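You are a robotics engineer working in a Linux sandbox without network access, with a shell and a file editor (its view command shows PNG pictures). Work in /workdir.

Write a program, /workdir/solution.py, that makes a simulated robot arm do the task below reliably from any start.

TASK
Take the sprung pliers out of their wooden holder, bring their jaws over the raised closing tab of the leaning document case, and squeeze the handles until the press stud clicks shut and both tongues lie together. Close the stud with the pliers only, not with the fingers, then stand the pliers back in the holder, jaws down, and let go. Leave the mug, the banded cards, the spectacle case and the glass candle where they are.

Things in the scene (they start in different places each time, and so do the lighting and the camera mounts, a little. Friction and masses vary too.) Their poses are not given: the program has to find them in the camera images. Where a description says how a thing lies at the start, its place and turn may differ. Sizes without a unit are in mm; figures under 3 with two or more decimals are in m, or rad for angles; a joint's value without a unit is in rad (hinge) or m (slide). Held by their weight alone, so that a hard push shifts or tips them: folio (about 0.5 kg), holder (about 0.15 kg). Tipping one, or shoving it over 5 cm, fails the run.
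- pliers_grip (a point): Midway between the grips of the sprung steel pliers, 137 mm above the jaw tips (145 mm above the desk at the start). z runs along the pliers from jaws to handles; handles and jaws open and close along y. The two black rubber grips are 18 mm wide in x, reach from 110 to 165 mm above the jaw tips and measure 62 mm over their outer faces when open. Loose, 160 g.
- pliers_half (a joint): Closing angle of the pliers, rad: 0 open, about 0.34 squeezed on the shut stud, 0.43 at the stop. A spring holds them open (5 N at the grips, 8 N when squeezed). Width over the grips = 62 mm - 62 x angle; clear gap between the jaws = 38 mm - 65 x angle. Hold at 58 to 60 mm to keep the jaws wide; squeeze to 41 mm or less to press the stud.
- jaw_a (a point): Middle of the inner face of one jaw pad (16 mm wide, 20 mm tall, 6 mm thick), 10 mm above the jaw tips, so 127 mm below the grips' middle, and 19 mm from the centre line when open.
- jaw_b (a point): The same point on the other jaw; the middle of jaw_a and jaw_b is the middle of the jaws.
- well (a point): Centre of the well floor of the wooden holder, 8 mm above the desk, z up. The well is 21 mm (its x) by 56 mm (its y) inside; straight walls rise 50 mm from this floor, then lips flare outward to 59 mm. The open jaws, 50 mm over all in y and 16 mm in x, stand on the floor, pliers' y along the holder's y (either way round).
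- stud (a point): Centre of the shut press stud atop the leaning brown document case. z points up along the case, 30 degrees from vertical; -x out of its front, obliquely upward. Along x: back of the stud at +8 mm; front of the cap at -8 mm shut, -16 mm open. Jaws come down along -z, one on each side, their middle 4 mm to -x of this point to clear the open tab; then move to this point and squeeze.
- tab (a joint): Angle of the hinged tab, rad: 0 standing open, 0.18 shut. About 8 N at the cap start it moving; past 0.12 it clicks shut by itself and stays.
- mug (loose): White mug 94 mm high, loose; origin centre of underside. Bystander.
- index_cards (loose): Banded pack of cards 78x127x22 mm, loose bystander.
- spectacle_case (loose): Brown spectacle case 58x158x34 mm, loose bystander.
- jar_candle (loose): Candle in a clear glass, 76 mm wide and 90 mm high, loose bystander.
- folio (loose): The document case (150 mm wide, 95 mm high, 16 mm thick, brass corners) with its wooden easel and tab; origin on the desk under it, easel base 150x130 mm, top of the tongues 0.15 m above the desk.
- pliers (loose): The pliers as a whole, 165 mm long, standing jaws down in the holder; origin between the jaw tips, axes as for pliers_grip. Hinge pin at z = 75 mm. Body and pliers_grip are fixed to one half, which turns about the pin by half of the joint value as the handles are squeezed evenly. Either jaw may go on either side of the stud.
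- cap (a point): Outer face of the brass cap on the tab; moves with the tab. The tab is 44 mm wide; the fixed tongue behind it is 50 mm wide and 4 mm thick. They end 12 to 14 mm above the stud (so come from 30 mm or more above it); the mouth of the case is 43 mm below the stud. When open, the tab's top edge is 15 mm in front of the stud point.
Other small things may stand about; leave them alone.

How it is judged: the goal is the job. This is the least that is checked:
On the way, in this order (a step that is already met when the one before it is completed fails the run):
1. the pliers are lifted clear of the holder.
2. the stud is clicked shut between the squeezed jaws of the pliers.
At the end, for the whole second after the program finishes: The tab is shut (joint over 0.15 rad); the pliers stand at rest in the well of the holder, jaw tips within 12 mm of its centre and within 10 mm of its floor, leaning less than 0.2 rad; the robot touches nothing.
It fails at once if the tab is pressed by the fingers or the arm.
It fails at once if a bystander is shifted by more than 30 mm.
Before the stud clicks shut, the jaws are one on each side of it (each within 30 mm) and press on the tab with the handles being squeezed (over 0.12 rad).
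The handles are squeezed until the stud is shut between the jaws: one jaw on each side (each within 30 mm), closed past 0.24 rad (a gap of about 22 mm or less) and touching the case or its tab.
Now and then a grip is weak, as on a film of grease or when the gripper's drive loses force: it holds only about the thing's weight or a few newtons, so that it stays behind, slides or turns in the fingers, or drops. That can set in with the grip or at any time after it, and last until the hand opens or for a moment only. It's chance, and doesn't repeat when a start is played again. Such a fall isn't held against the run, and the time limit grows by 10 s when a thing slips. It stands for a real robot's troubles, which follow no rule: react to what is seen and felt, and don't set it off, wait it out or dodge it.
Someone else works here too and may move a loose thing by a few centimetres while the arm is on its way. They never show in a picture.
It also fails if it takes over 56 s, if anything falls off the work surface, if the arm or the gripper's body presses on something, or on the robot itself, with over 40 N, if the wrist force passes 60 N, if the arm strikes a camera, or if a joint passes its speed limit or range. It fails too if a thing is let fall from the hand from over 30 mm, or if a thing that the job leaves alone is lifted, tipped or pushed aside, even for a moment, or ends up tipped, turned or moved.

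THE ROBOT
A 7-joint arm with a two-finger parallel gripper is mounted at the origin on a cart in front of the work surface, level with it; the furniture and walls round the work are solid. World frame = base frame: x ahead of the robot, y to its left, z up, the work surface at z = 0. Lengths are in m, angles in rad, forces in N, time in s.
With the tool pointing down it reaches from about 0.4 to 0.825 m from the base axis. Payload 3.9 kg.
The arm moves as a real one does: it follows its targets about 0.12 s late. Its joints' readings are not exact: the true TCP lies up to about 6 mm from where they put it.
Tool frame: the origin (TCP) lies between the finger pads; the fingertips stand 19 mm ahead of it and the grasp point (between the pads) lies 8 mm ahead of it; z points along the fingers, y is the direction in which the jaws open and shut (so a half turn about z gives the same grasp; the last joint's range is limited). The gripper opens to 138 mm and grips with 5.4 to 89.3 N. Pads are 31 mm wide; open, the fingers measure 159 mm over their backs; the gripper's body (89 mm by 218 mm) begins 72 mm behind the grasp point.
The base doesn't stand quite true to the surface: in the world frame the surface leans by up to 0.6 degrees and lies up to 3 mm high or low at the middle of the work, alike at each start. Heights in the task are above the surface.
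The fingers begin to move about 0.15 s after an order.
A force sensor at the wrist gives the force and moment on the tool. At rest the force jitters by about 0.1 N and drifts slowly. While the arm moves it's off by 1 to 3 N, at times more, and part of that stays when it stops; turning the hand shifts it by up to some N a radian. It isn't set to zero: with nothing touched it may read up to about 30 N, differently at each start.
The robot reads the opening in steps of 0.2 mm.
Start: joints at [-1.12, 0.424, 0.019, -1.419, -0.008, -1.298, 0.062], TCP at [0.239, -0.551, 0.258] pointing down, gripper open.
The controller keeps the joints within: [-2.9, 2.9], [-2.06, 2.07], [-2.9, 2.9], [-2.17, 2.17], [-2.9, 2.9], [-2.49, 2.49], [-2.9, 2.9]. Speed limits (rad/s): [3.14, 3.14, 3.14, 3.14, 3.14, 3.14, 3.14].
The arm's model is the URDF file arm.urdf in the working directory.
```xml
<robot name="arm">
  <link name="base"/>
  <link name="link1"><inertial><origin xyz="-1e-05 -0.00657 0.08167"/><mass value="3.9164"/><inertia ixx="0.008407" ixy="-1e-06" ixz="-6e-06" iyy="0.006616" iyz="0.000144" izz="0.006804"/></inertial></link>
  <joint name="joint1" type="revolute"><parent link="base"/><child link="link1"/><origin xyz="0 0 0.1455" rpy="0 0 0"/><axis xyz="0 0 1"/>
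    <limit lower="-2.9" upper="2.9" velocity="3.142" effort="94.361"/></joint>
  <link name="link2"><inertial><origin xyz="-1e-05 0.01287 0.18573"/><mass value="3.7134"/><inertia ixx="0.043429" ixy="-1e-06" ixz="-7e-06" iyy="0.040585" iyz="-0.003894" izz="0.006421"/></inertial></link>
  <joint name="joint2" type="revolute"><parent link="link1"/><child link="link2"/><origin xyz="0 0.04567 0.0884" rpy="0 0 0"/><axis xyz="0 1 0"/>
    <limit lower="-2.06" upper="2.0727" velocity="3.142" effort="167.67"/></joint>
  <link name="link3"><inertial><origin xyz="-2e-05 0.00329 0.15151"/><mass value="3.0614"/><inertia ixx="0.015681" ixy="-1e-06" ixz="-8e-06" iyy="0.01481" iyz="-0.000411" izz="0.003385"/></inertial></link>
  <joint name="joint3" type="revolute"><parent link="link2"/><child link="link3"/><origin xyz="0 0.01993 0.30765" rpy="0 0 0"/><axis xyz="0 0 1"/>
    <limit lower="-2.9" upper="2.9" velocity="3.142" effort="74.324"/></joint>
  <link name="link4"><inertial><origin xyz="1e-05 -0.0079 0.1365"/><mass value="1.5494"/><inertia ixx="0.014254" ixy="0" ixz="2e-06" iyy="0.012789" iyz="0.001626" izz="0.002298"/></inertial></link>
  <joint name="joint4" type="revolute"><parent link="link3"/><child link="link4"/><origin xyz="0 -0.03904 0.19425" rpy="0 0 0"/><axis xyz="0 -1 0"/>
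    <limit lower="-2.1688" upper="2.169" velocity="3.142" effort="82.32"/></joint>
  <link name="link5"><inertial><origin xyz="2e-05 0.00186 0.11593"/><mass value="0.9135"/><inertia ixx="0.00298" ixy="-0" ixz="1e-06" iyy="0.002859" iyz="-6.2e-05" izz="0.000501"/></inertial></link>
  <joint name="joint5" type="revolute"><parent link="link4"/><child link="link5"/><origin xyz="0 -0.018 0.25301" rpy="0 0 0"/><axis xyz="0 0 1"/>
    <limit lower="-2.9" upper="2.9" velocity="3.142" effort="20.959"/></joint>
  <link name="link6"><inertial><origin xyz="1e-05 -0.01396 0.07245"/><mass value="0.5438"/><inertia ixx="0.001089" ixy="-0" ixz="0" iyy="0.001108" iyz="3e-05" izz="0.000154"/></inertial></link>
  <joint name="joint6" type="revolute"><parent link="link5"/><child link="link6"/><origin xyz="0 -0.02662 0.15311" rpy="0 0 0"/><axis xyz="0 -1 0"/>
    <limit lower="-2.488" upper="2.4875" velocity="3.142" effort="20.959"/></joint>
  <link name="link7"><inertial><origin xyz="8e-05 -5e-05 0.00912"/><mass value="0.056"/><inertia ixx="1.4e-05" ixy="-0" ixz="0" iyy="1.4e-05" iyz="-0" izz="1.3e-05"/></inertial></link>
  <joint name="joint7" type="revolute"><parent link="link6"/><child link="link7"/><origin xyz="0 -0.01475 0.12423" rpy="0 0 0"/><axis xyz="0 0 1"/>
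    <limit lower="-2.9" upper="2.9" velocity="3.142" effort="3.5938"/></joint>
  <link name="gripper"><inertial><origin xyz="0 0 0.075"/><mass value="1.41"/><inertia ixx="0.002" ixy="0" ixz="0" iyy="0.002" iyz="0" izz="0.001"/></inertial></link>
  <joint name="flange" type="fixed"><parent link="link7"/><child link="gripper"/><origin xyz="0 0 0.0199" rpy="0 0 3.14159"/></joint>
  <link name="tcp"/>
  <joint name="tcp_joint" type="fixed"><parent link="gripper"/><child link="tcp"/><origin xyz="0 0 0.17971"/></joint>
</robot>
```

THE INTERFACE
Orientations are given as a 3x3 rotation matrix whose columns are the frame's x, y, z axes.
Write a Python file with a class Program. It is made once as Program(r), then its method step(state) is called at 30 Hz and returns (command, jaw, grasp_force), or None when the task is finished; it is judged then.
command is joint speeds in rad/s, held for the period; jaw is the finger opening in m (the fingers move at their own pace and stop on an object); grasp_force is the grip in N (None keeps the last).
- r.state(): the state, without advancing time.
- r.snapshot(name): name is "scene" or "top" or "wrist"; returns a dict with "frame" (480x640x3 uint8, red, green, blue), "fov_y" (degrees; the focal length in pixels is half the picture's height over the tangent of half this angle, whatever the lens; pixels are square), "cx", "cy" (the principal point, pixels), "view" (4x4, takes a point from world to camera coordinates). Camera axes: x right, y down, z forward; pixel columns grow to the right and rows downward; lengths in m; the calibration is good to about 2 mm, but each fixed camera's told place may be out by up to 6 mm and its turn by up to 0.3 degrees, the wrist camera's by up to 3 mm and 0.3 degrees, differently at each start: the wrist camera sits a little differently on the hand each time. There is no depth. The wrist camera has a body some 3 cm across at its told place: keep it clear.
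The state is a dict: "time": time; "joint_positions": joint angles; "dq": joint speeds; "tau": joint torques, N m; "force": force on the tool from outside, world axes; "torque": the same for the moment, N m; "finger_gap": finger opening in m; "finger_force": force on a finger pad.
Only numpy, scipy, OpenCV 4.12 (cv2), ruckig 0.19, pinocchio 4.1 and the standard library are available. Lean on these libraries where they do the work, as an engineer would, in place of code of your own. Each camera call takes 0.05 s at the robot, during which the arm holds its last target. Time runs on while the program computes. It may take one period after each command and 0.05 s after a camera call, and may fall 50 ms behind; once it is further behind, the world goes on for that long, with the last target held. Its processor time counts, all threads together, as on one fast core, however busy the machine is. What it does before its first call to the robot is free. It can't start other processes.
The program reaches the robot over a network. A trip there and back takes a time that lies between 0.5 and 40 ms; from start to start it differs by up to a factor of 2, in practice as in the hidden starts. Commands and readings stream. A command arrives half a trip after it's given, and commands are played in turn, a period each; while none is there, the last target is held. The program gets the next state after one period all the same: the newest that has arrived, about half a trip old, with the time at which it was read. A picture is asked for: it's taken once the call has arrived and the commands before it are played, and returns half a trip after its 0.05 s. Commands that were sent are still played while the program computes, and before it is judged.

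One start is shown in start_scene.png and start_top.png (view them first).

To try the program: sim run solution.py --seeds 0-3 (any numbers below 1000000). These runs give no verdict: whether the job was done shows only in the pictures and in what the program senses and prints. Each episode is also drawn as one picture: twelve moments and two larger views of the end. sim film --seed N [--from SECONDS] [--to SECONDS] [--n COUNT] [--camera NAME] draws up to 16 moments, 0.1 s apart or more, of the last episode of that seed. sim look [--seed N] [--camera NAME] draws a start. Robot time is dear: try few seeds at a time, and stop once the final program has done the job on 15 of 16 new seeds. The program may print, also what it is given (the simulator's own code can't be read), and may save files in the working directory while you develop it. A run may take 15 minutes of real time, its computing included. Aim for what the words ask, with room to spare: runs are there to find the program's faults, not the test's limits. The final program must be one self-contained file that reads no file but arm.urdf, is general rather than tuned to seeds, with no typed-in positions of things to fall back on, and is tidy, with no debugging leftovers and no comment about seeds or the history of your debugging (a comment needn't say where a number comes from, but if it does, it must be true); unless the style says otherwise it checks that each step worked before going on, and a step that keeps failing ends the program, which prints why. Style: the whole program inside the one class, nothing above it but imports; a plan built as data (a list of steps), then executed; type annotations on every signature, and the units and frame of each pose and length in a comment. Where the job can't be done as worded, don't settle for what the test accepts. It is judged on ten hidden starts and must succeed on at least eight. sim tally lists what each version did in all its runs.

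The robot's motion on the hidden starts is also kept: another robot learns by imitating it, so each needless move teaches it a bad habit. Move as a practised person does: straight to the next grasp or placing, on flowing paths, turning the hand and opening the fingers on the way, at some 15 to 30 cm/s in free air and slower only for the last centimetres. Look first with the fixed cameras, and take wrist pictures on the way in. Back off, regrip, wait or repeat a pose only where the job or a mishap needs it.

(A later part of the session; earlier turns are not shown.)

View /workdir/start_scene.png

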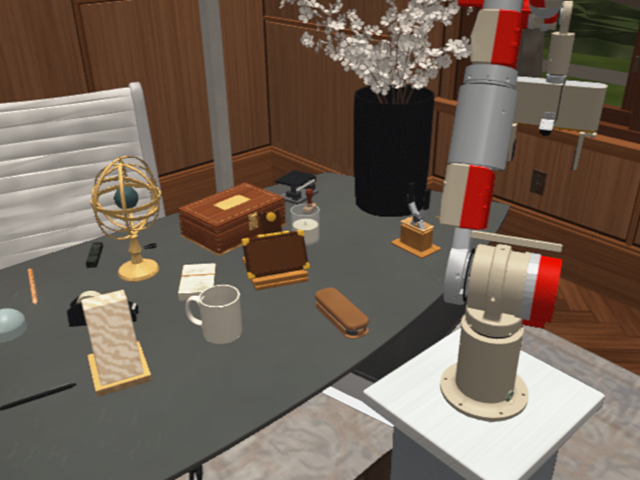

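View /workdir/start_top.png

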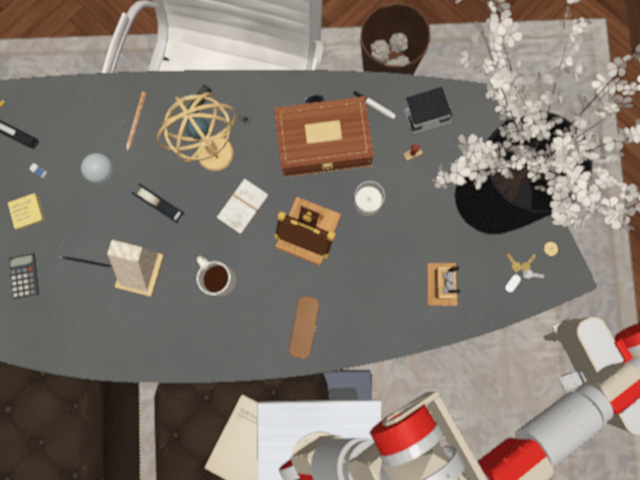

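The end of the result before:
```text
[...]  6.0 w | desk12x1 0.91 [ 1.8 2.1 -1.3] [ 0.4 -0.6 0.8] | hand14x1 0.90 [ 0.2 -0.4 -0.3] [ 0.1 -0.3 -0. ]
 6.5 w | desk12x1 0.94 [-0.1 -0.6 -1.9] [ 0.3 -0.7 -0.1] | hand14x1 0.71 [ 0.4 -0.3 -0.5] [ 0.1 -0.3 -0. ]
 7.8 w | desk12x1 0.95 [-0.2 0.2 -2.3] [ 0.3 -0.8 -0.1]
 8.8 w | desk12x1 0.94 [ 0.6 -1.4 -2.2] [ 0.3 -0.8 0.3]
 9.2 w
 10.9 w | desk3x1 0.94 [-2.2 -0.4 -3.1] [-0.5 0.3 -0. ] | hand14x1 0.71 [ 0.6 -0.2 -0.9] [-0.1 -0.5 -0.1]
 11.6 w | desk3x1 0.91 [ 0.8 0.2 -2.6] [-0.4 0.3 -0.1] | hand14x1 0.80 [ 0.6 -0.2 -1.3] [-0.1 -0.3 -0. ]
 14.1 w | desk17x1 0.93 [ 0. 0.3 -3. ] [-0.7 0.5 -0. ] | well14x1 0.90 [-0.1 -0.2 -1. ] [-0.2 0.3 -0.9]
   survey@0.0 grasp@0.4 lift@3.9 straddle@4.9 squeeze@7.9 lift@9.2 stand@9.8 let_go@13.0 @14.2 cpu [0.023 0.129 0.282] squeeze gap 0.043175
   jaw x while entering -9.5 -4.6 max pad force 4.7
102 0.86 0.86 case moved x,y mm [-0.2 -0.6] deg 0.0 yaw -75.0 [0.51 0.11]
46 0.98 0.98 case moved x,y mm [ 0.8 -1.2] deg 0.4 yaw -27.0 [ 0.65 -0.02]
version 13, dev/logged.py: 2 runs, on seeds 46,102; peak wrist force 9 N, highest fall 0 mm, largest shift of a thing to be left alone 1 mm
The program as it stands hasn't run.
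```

```bash
cd /workdir && awk 'length>120' solution.py; md5sum solution.py; sim run solution.py --seeds 200-215 | grep -v drawn; sim tally | tail -1
python3 - <<'E'
import cv2,glob,numpy as np
ims=[]
for s in range(200,216):
    im=cv2.imread(glob.glob(f'pics/film_*_{s}.png')[0]);w=im[675:1010,130:430];t=cv2.resize(im[820:975,790:1020],None,fx=2.8,fy=2.8,interpolation=cv2.INTER_CUBIC)
    o=np.hstack([cv2.resize(w,(389,434)),t]);cv2.putText(o,str(s),(5,50),0,1,(0,255,255),2);ims.append(o)
for k in (0,1): cv2.imwrite(f'data/v{k}.png',np.vstack([np.hstack(ims[8*k+i:8*k+i+2]) for i in range(0,8,2)]))
E
```

View /workdir/data/v0.png

View /workdir/data/v1.png

```text
c8131a96229d9a9f555665dfe923cf0b  solution.py
seed 200: ran (17.25 s, 0.26 s of it while the program computed)
  peaks (forces smoothed over 0.04 s; joint_speed as a share of its limit): {'wrist_N': 7.54, 'joint_speed': 0.65}
  printed:
    15.9 s: the stud is shut and the pliers stand in the holder.
seed 201: ran (18.2 s, 0.24 s of it while the program computed)
  peaks (forces smoothed over 0.04 s; joint_speed as a share of its limit): {'wrist_N': 8.82, 'joint_speed': 0.29}
  printed:
    16.9 s: the stud is shut and the pliers stand in the holder.
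seed 202: ran (14.47 s, 0.25 s of it while the program computed)
  peaks (forces smoothed over 0.04 s; joint_speed as a share of its limit): {'wrist_N': 5.67, 'joint_speed': 0.27}
  printed:
    13.2 s: the stud is shut and the pliers stand in the holder.
seed 203: ran (18.66 s, 0.27 s of it while the program computed)
  peaks (forces smoothed over 0.04 s; joint_speed as a share of its limit): {'wrist_N': 7.13, 'joint_speed': 0.25}
  printed:
    17.4 s: the stud is shut and the pliers stand in the holder.
seed 204: ran (17.3 s, 0.24 s of it while the program computed)
  peaks (forces smoothed over 0.04 s; joint_speed as a share of its limit): {'wrist_N': 6.83, 'joint_speed': 0.3}
  printed:
    16.0 s: the stud is shut and the pliers stand in the holder.
seed 205: ran (18.52 s, 0.23 s of it while the program computed)
  peaks (forces smoothed over 0.04 s; joint_speed as a share of its limit): {'wrist_N': 5.97, 'joint_speed': 0.2}
  printed:
    17.2 s: the stud is shut and the pliers stand in the holder.
seed 206: ran (15.35 s, 0.24 s of it while the program computed)
  peaks (forces smoothed over 0.04 s; joint_speed as a share of its limit): {'wrist_N': 5.04, 'joint_speed': 0.33}
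  printed:
    14.1 s: the stud is shut and the pliers stand in the holder.
seed 207: ran (17.43 s, 0.24 s of it while the program computed)
  peaks (forces smoothed over 0.04 s; joint_speed as a share of its limit): {'wrist_N': 6.93, 'joint_speed': 0.35}; upsets: ['folio was moved 16 mm at 2.2 s']
  printed:
    16.1 s: the stud is shut and the pliers stand in the holder.
seed 208: ran (15.0 s, 0.24 s of it while the program computed)
  peaks (forces smoothed over 0.04 s; joint_speed as a share of its limit): {'wrist_N': 8.87, 'joint_speed': 0.22}
  printed:
    13.7 s: the stud is shut and the pliers stand in the holder.
seed 209: ran (18.11 s, 0.35 s of it while the program computed)
  peaks (forces smoothed over 0.04 s; joint_speed as a share of its limit): {'wrist_N': 8.27, 'joint_speed': 0.36}
  printed:
    16.8 s: the stud is shut and the pliers stand in the holder.
seed 210: ran (15.75 s, 0.24 s of it while the program computed)
  peaks (forces smoothed over 0.04 s; joint_speed as a share of its limit): {'wrist_N': 6.11, 'joint_speed': 0.42}
  printed:
    14.4 s: the stud is shut and the pliers stand in the holder.
seed 211: ran (19.33 s, 0.24 s of it while the program computed)
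  peaks (forces smoothed over 0.04 s; joint_speed as a share of its limit): {'wrist_N': 6.82, 'joint_speed': 0.25}
  printed:
    18.0 s: the stud is shut and the pliers stand in the holder.
seed 212: ran (15.72 s, 0.26 s of it while the program computed)
  peaks (forces smoothed over 0.04 s; joint_speed as a share of its limit): {'wrist_N': 5.18, 'joint_speed': 0.38}
  printed:
    14.4 s: the stud is shut and the pliers stand in the holder.
seed 213: ran (16.89 s, 0.23 s of it while the program computed)
  peaks (forces smoothed over 0.04 s; joint_speed as a share of its limit): {'wrist_N': 7.43, 'joint_speed': 0.25}
  printed:
    15.6 s: the stud is shut and the pliers stand in the holder.
seed 214: ran (19.03 s, 0.24 s of it while the program computed)
  peaks (forces smoothed over 0.04 s; joint_speed as a share of its limit): {'wrist_N': 6.19, 'joint_speed': 0.33}
  printed:
    17.7 s: the stud is shut and the pliers stand in the holder.
seed 215: ran (21.18 s, 0.34 s of it while the program computed)
  peaks (forces smoothed over 0.04 s; joint_speed as a share of its limit): {'wrist_N': 8.83, 'joint_speed': 0.33}; upsets: ['folio was moved 25 mm at 10.0 s']
  printed:
    10.4 s: could not bring the jaws over the tab: the case has moved by 25 mm
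    19.9 s: the stud is shut and the pliers stand in the holder.
16 run
version 14, solution.py as it stands: 16 runs, on seeds 200-215; peak wrist force 9 N, highest fall 0 mm, largest shift of a thing to be left alone 0 mm
```

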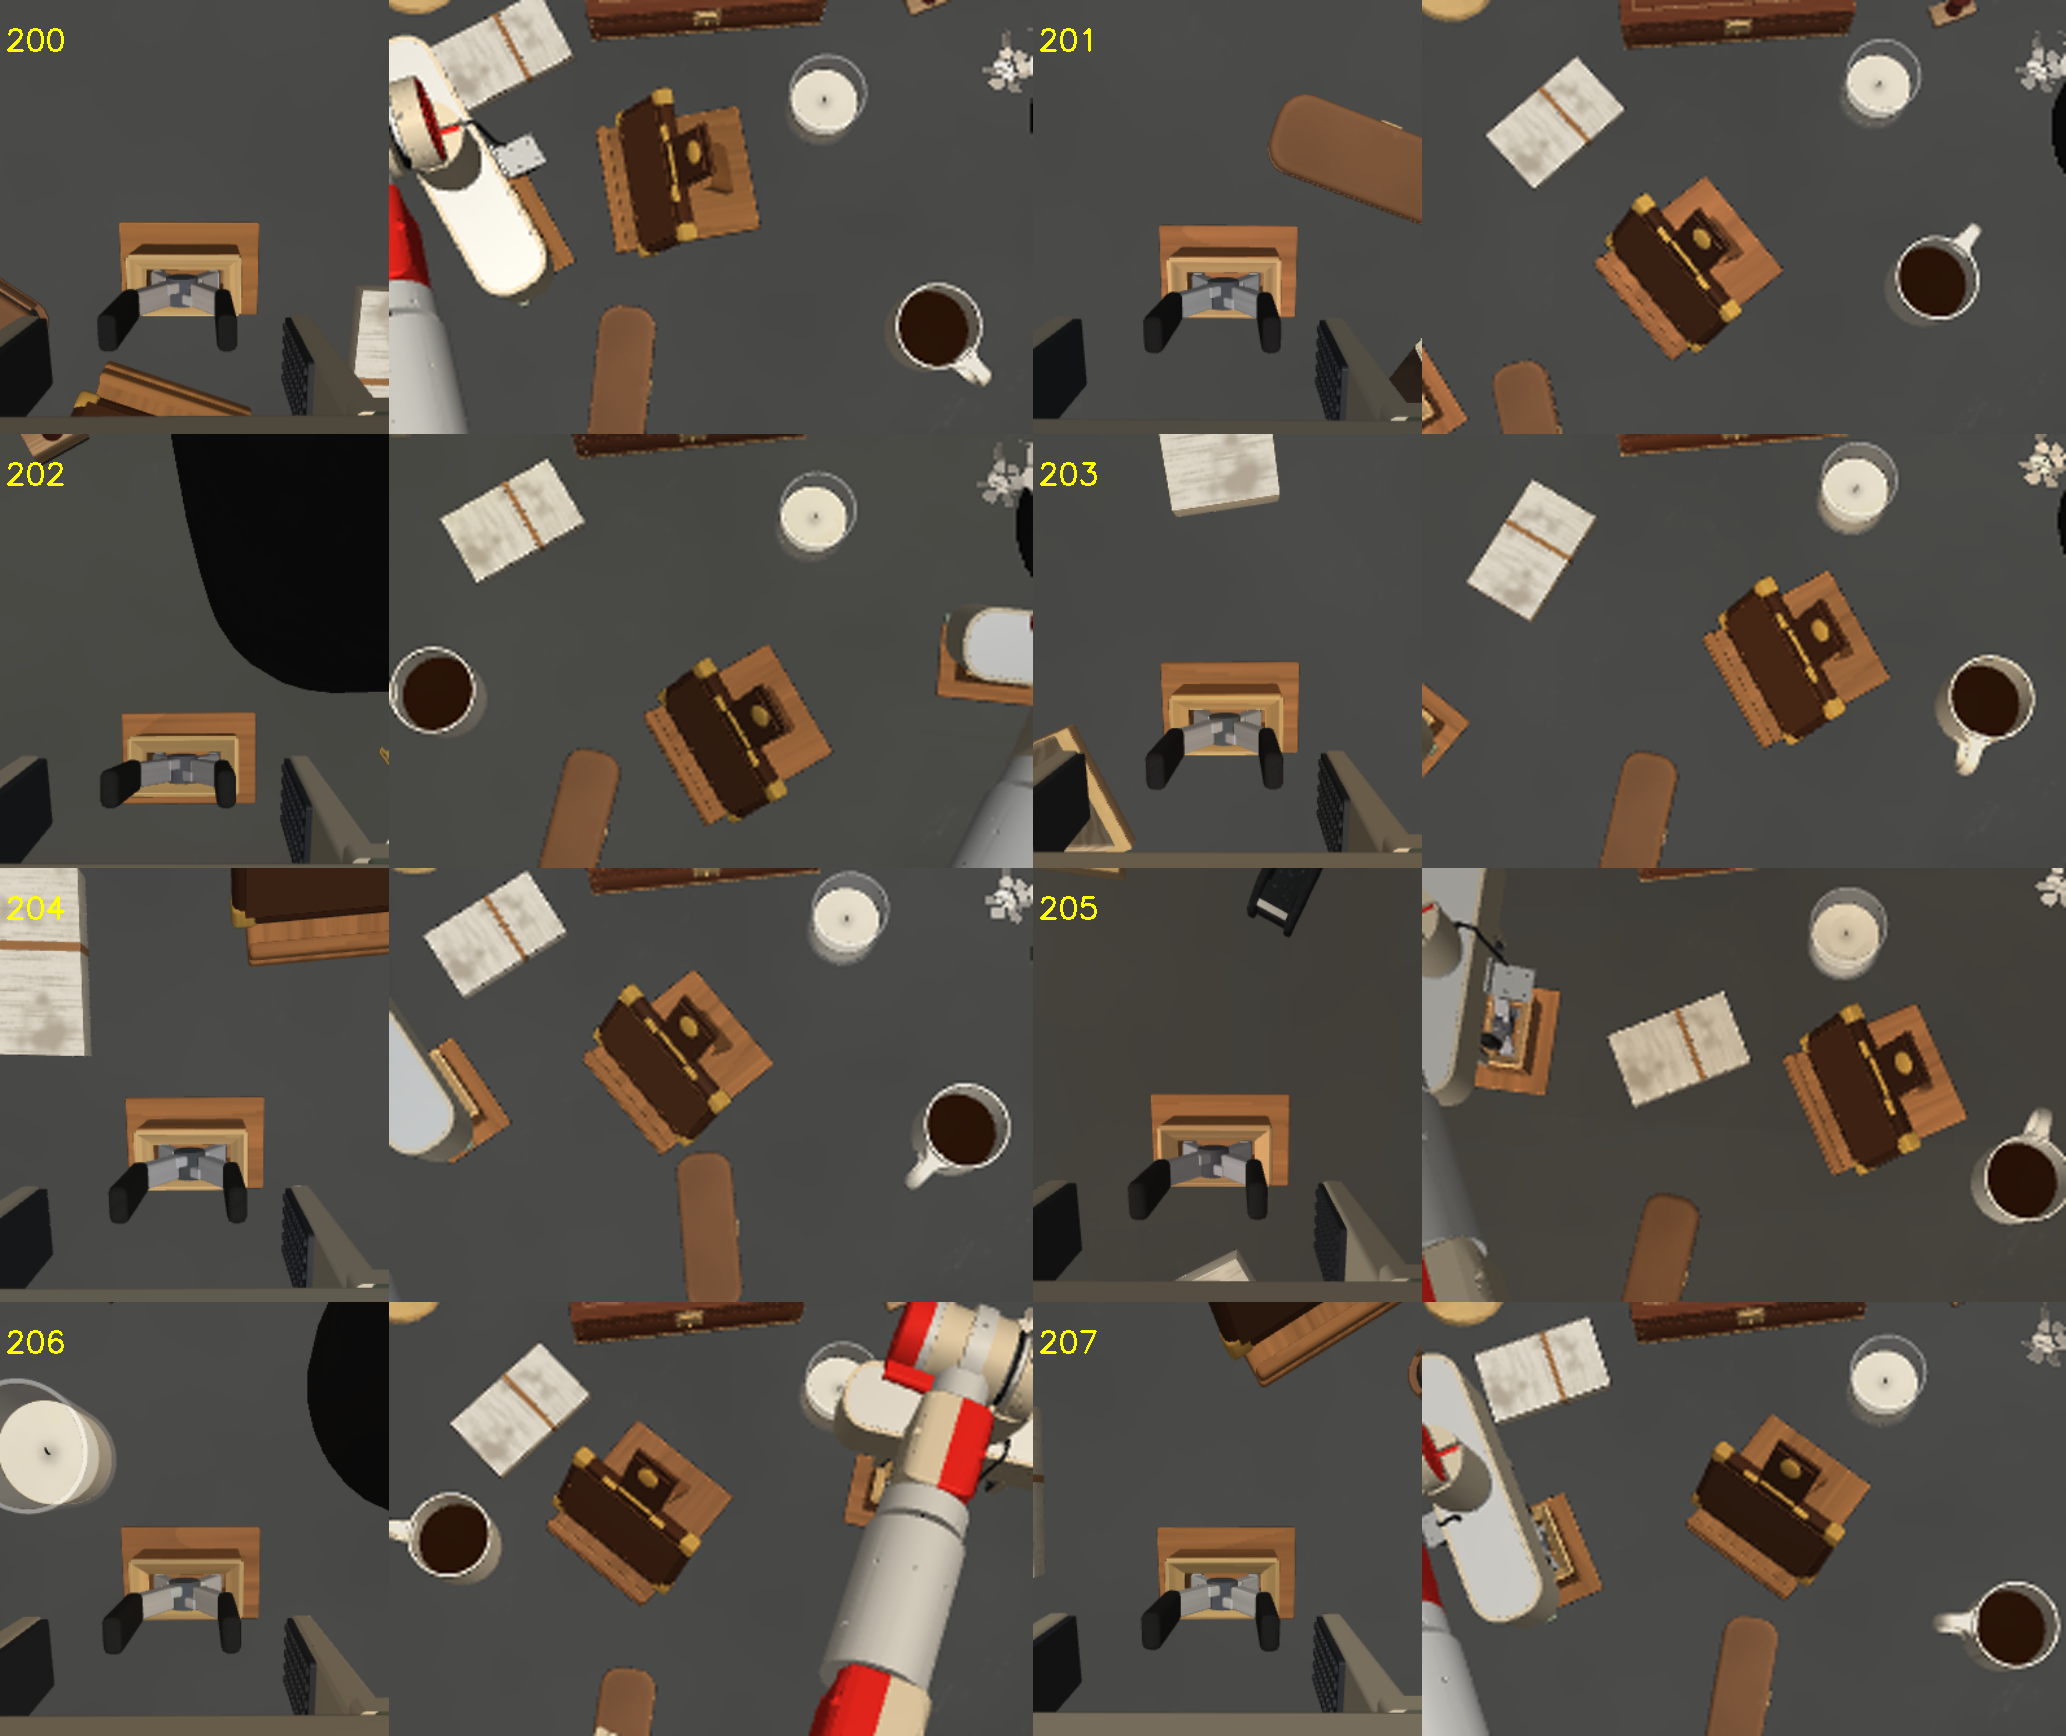

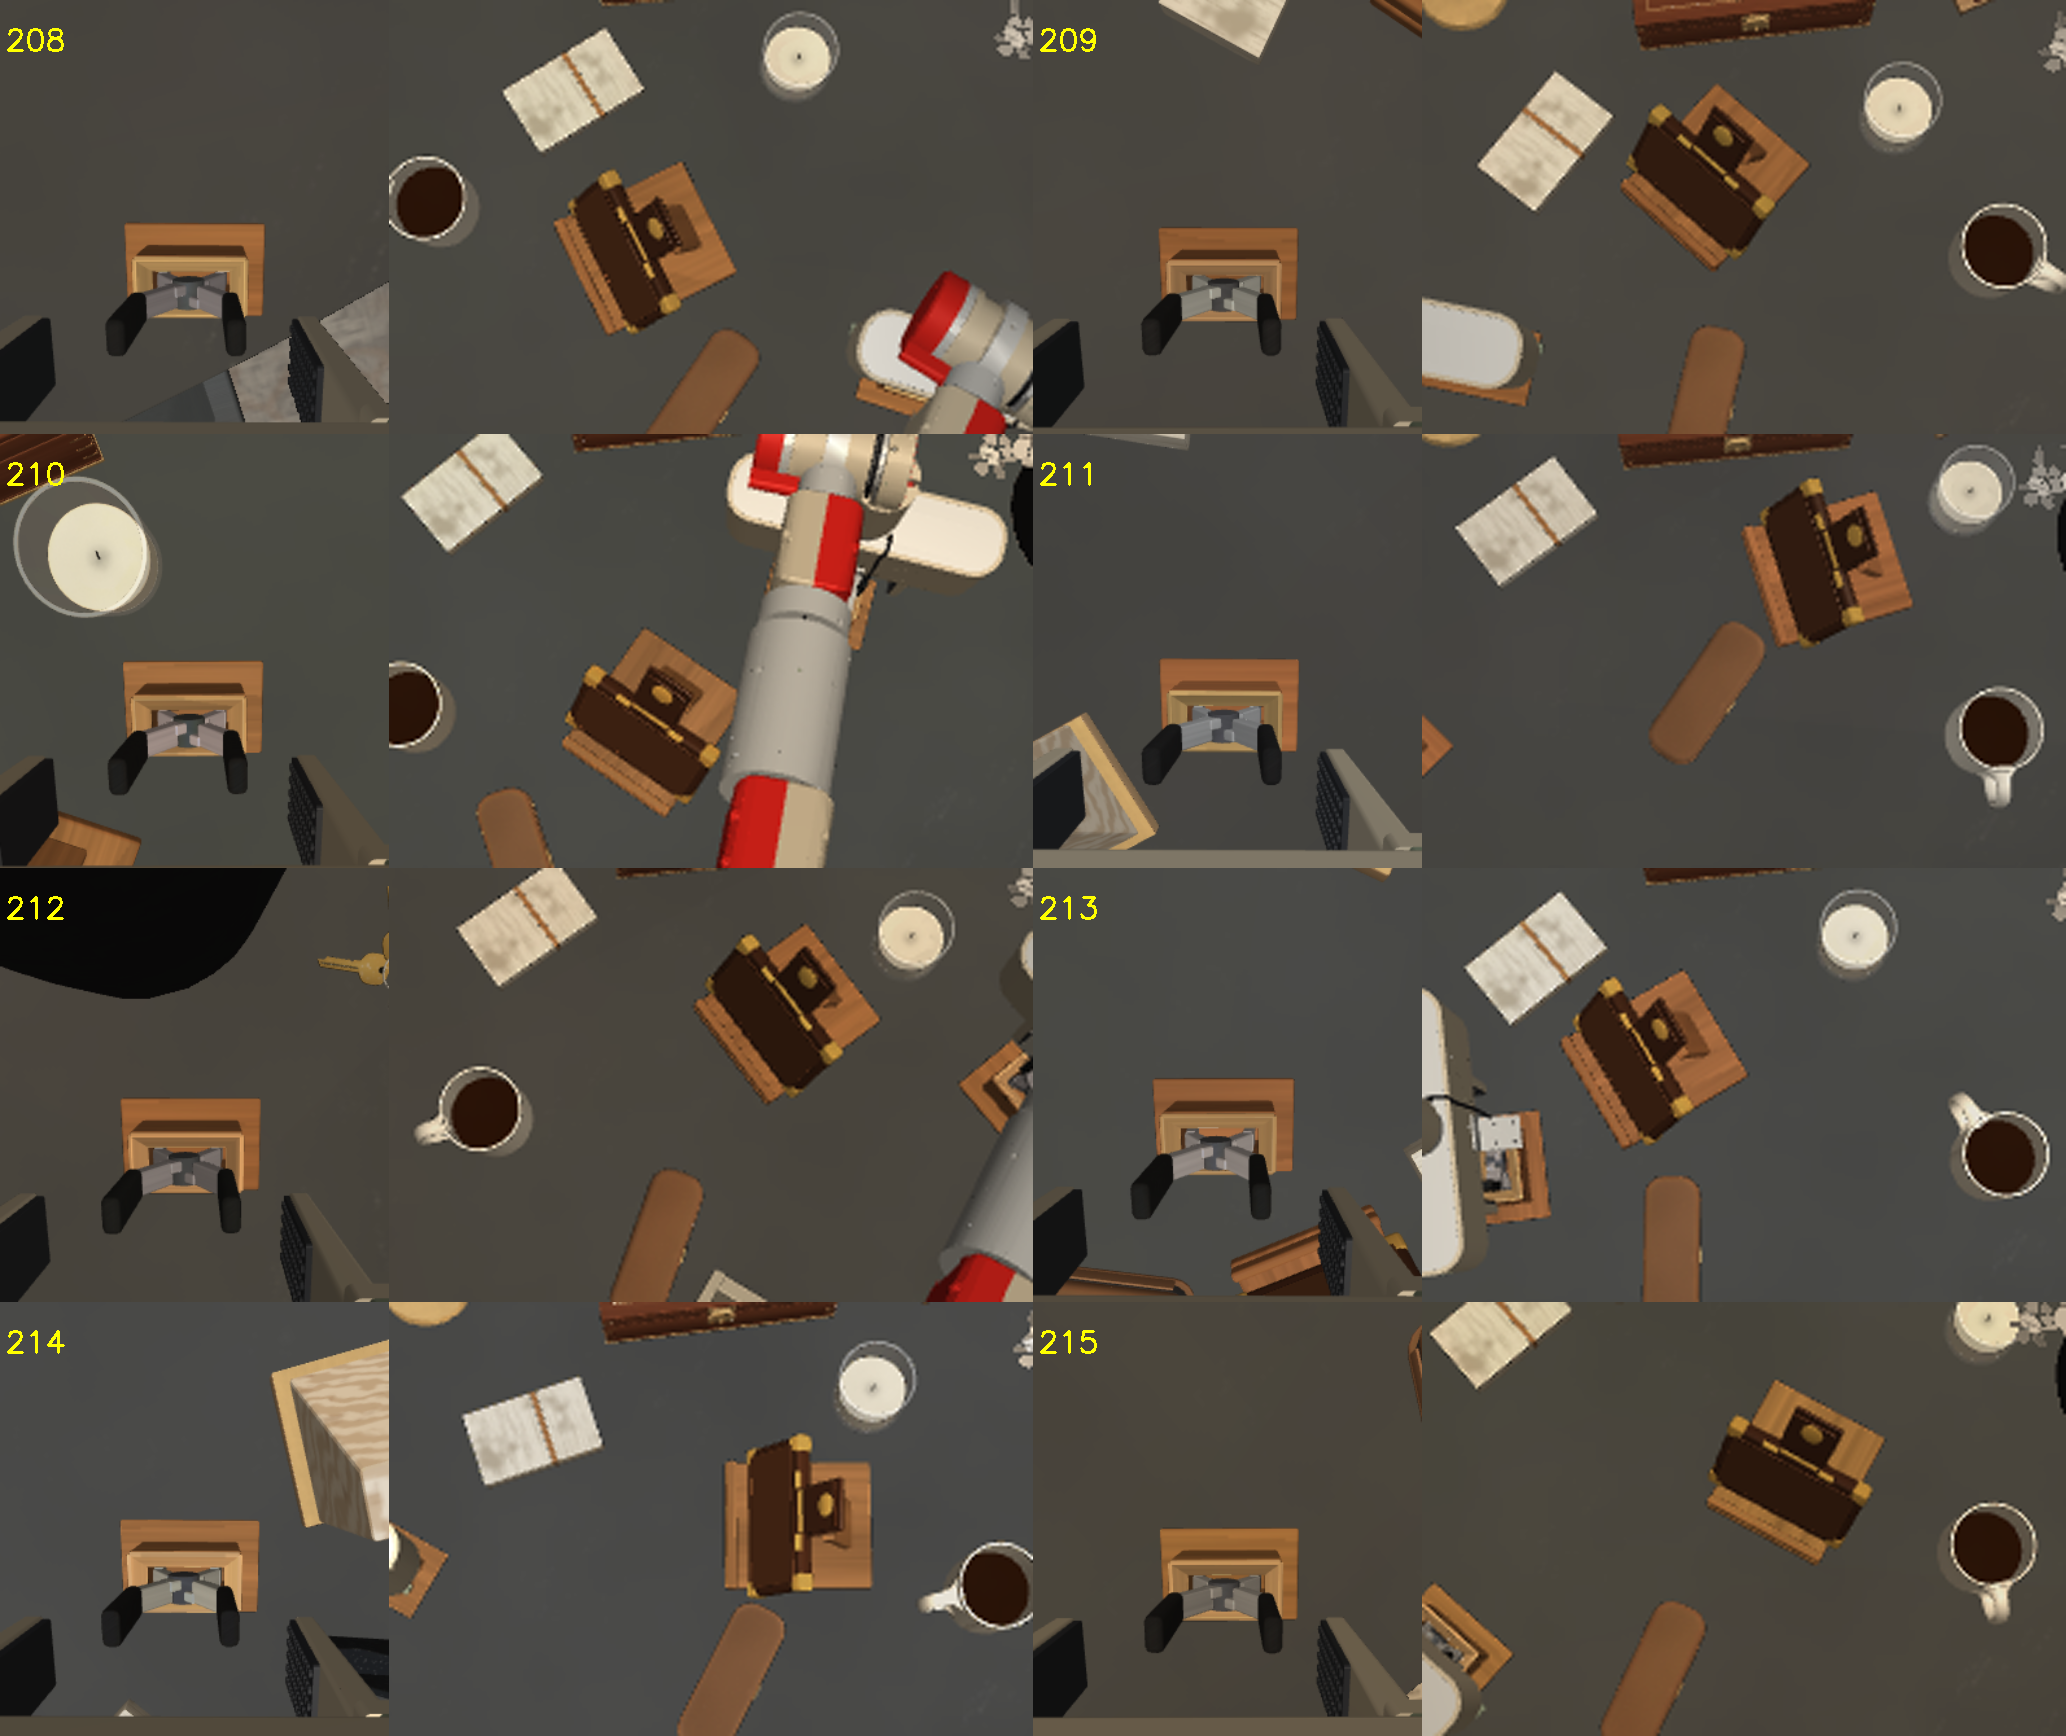

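```bash
cd /workdir && md5sum solution.py && python3 - <<'E'
import ast,re
s=open('solution.py').read();t=ast.parse(s)
print([type(n).__name__ for n in t.body],len(s.splitlines()))
print('unannotated',[f.name for f in ast.walk(t) if isinstance(f,ast.FunctionDef) and (f.returns is None or any(a.annotation is None and a.arg!='self' for a in f.args.args))])
names=[f.name for f in t.body[-1].body if isinstance(f,ast.FunctionDef)]+re.findall(r'\b[A-Z_]{3,}\b',s)
print('used once',{n for n in names if len(re.findall(r'\b'+n+r'\b',s))<2});print(re.findall(r'(?i)seed|debug|open\(',s))
E
sim tally
```

```text
c8131a96229d9a9f555665dfe923cf0b  solution.py
['ImportFrom', 'ImportFrom', 'ImportFrom', 'ImportFrom', 'ImportFrom', 'Import', 'Import', 'Import', 'Import', 'ClassDef'] 923
unannotated []
used once {'LOCAL_WORLD_ALIGNED', '__init__', 'TCP', 'MORPH_OPEN', 'CC_STAT_AREA', 'TM_CCOEFF_NORMED', 'BORDER_REPLICATE', 'BORDER_CONSTANT', 'INTER_AREA'}
[]
versions 1-2: 3 runs
version 3, dev/probe2.py: 1 runs, on seeds 1; peak wrist force 16 N, highest fall 1 mm, largest shift of a thing to be left alone 2 mm
version 4, dev/probe2.py: 1 runs, on seeds 1; peak wrist force 7 N, highest fall 1 mm, largest shift of a thing to be left alone 2 mm
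version 5, dev/logged.py: 7 runs, on seeds 4-6,27,43,46; peak wrist force 25 N, highest fall 0 mm, largest shift of a thing to be left alone 30 mm
version 6, dev/logged.py: 6 runs, on seeds 7-12; peak wrist force 10 N, highest fall 0 mm, largest shift of a thing to be left alone 0 mm
version 7, dev/fault.py: 8 runs, on seeds 13-15,26; peak wrist force 59 N, highest fall 157 mm, largest shift of a thing to be left alone 2 mm
version 8, dev/fault.py: 5 runs, on seeds 13,16,18,26; peak wrist force 17 N, highest fall 8 mm, largest shift of a thing to be left alone 1 mm
version 9, dev/logged.py: 3 runs, on seeds 6,27,46; peak wrist force 7 N, highest fall 0 mm, largest shift of a thing to be left alone 0 mm
version 10, solution.py: 16 runs, on seeds 100-115; peak wrist force 9 N, highest fall 0 mm, largest shift of a thing to be left alone 3 mm
version 11, dev/logged.py: 2 runs, on seeds 102,108; peak wrist force 9 N, highest fall 0 mm, largest shift of a thing to be left alone 3 mm
version 12, dev/soft.py: 1 runs, on seeds 102; peak wrist force 9 N, highest fall 0 mm, largest shift of a thing to be left alone 1 mm
version 13, dev/logged.py: 2 runs, on seeds 46,102; peak wrist force 9 N, highest fall 0 mm, largest shift of a thing to be left alone 1 mm
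version 14, solution.py as it stands: 16 runs, on seeds 200-215; peak wrist force 9 N, highest fall 0 mm, largest shift of a thing to be left alone 0 mm
```

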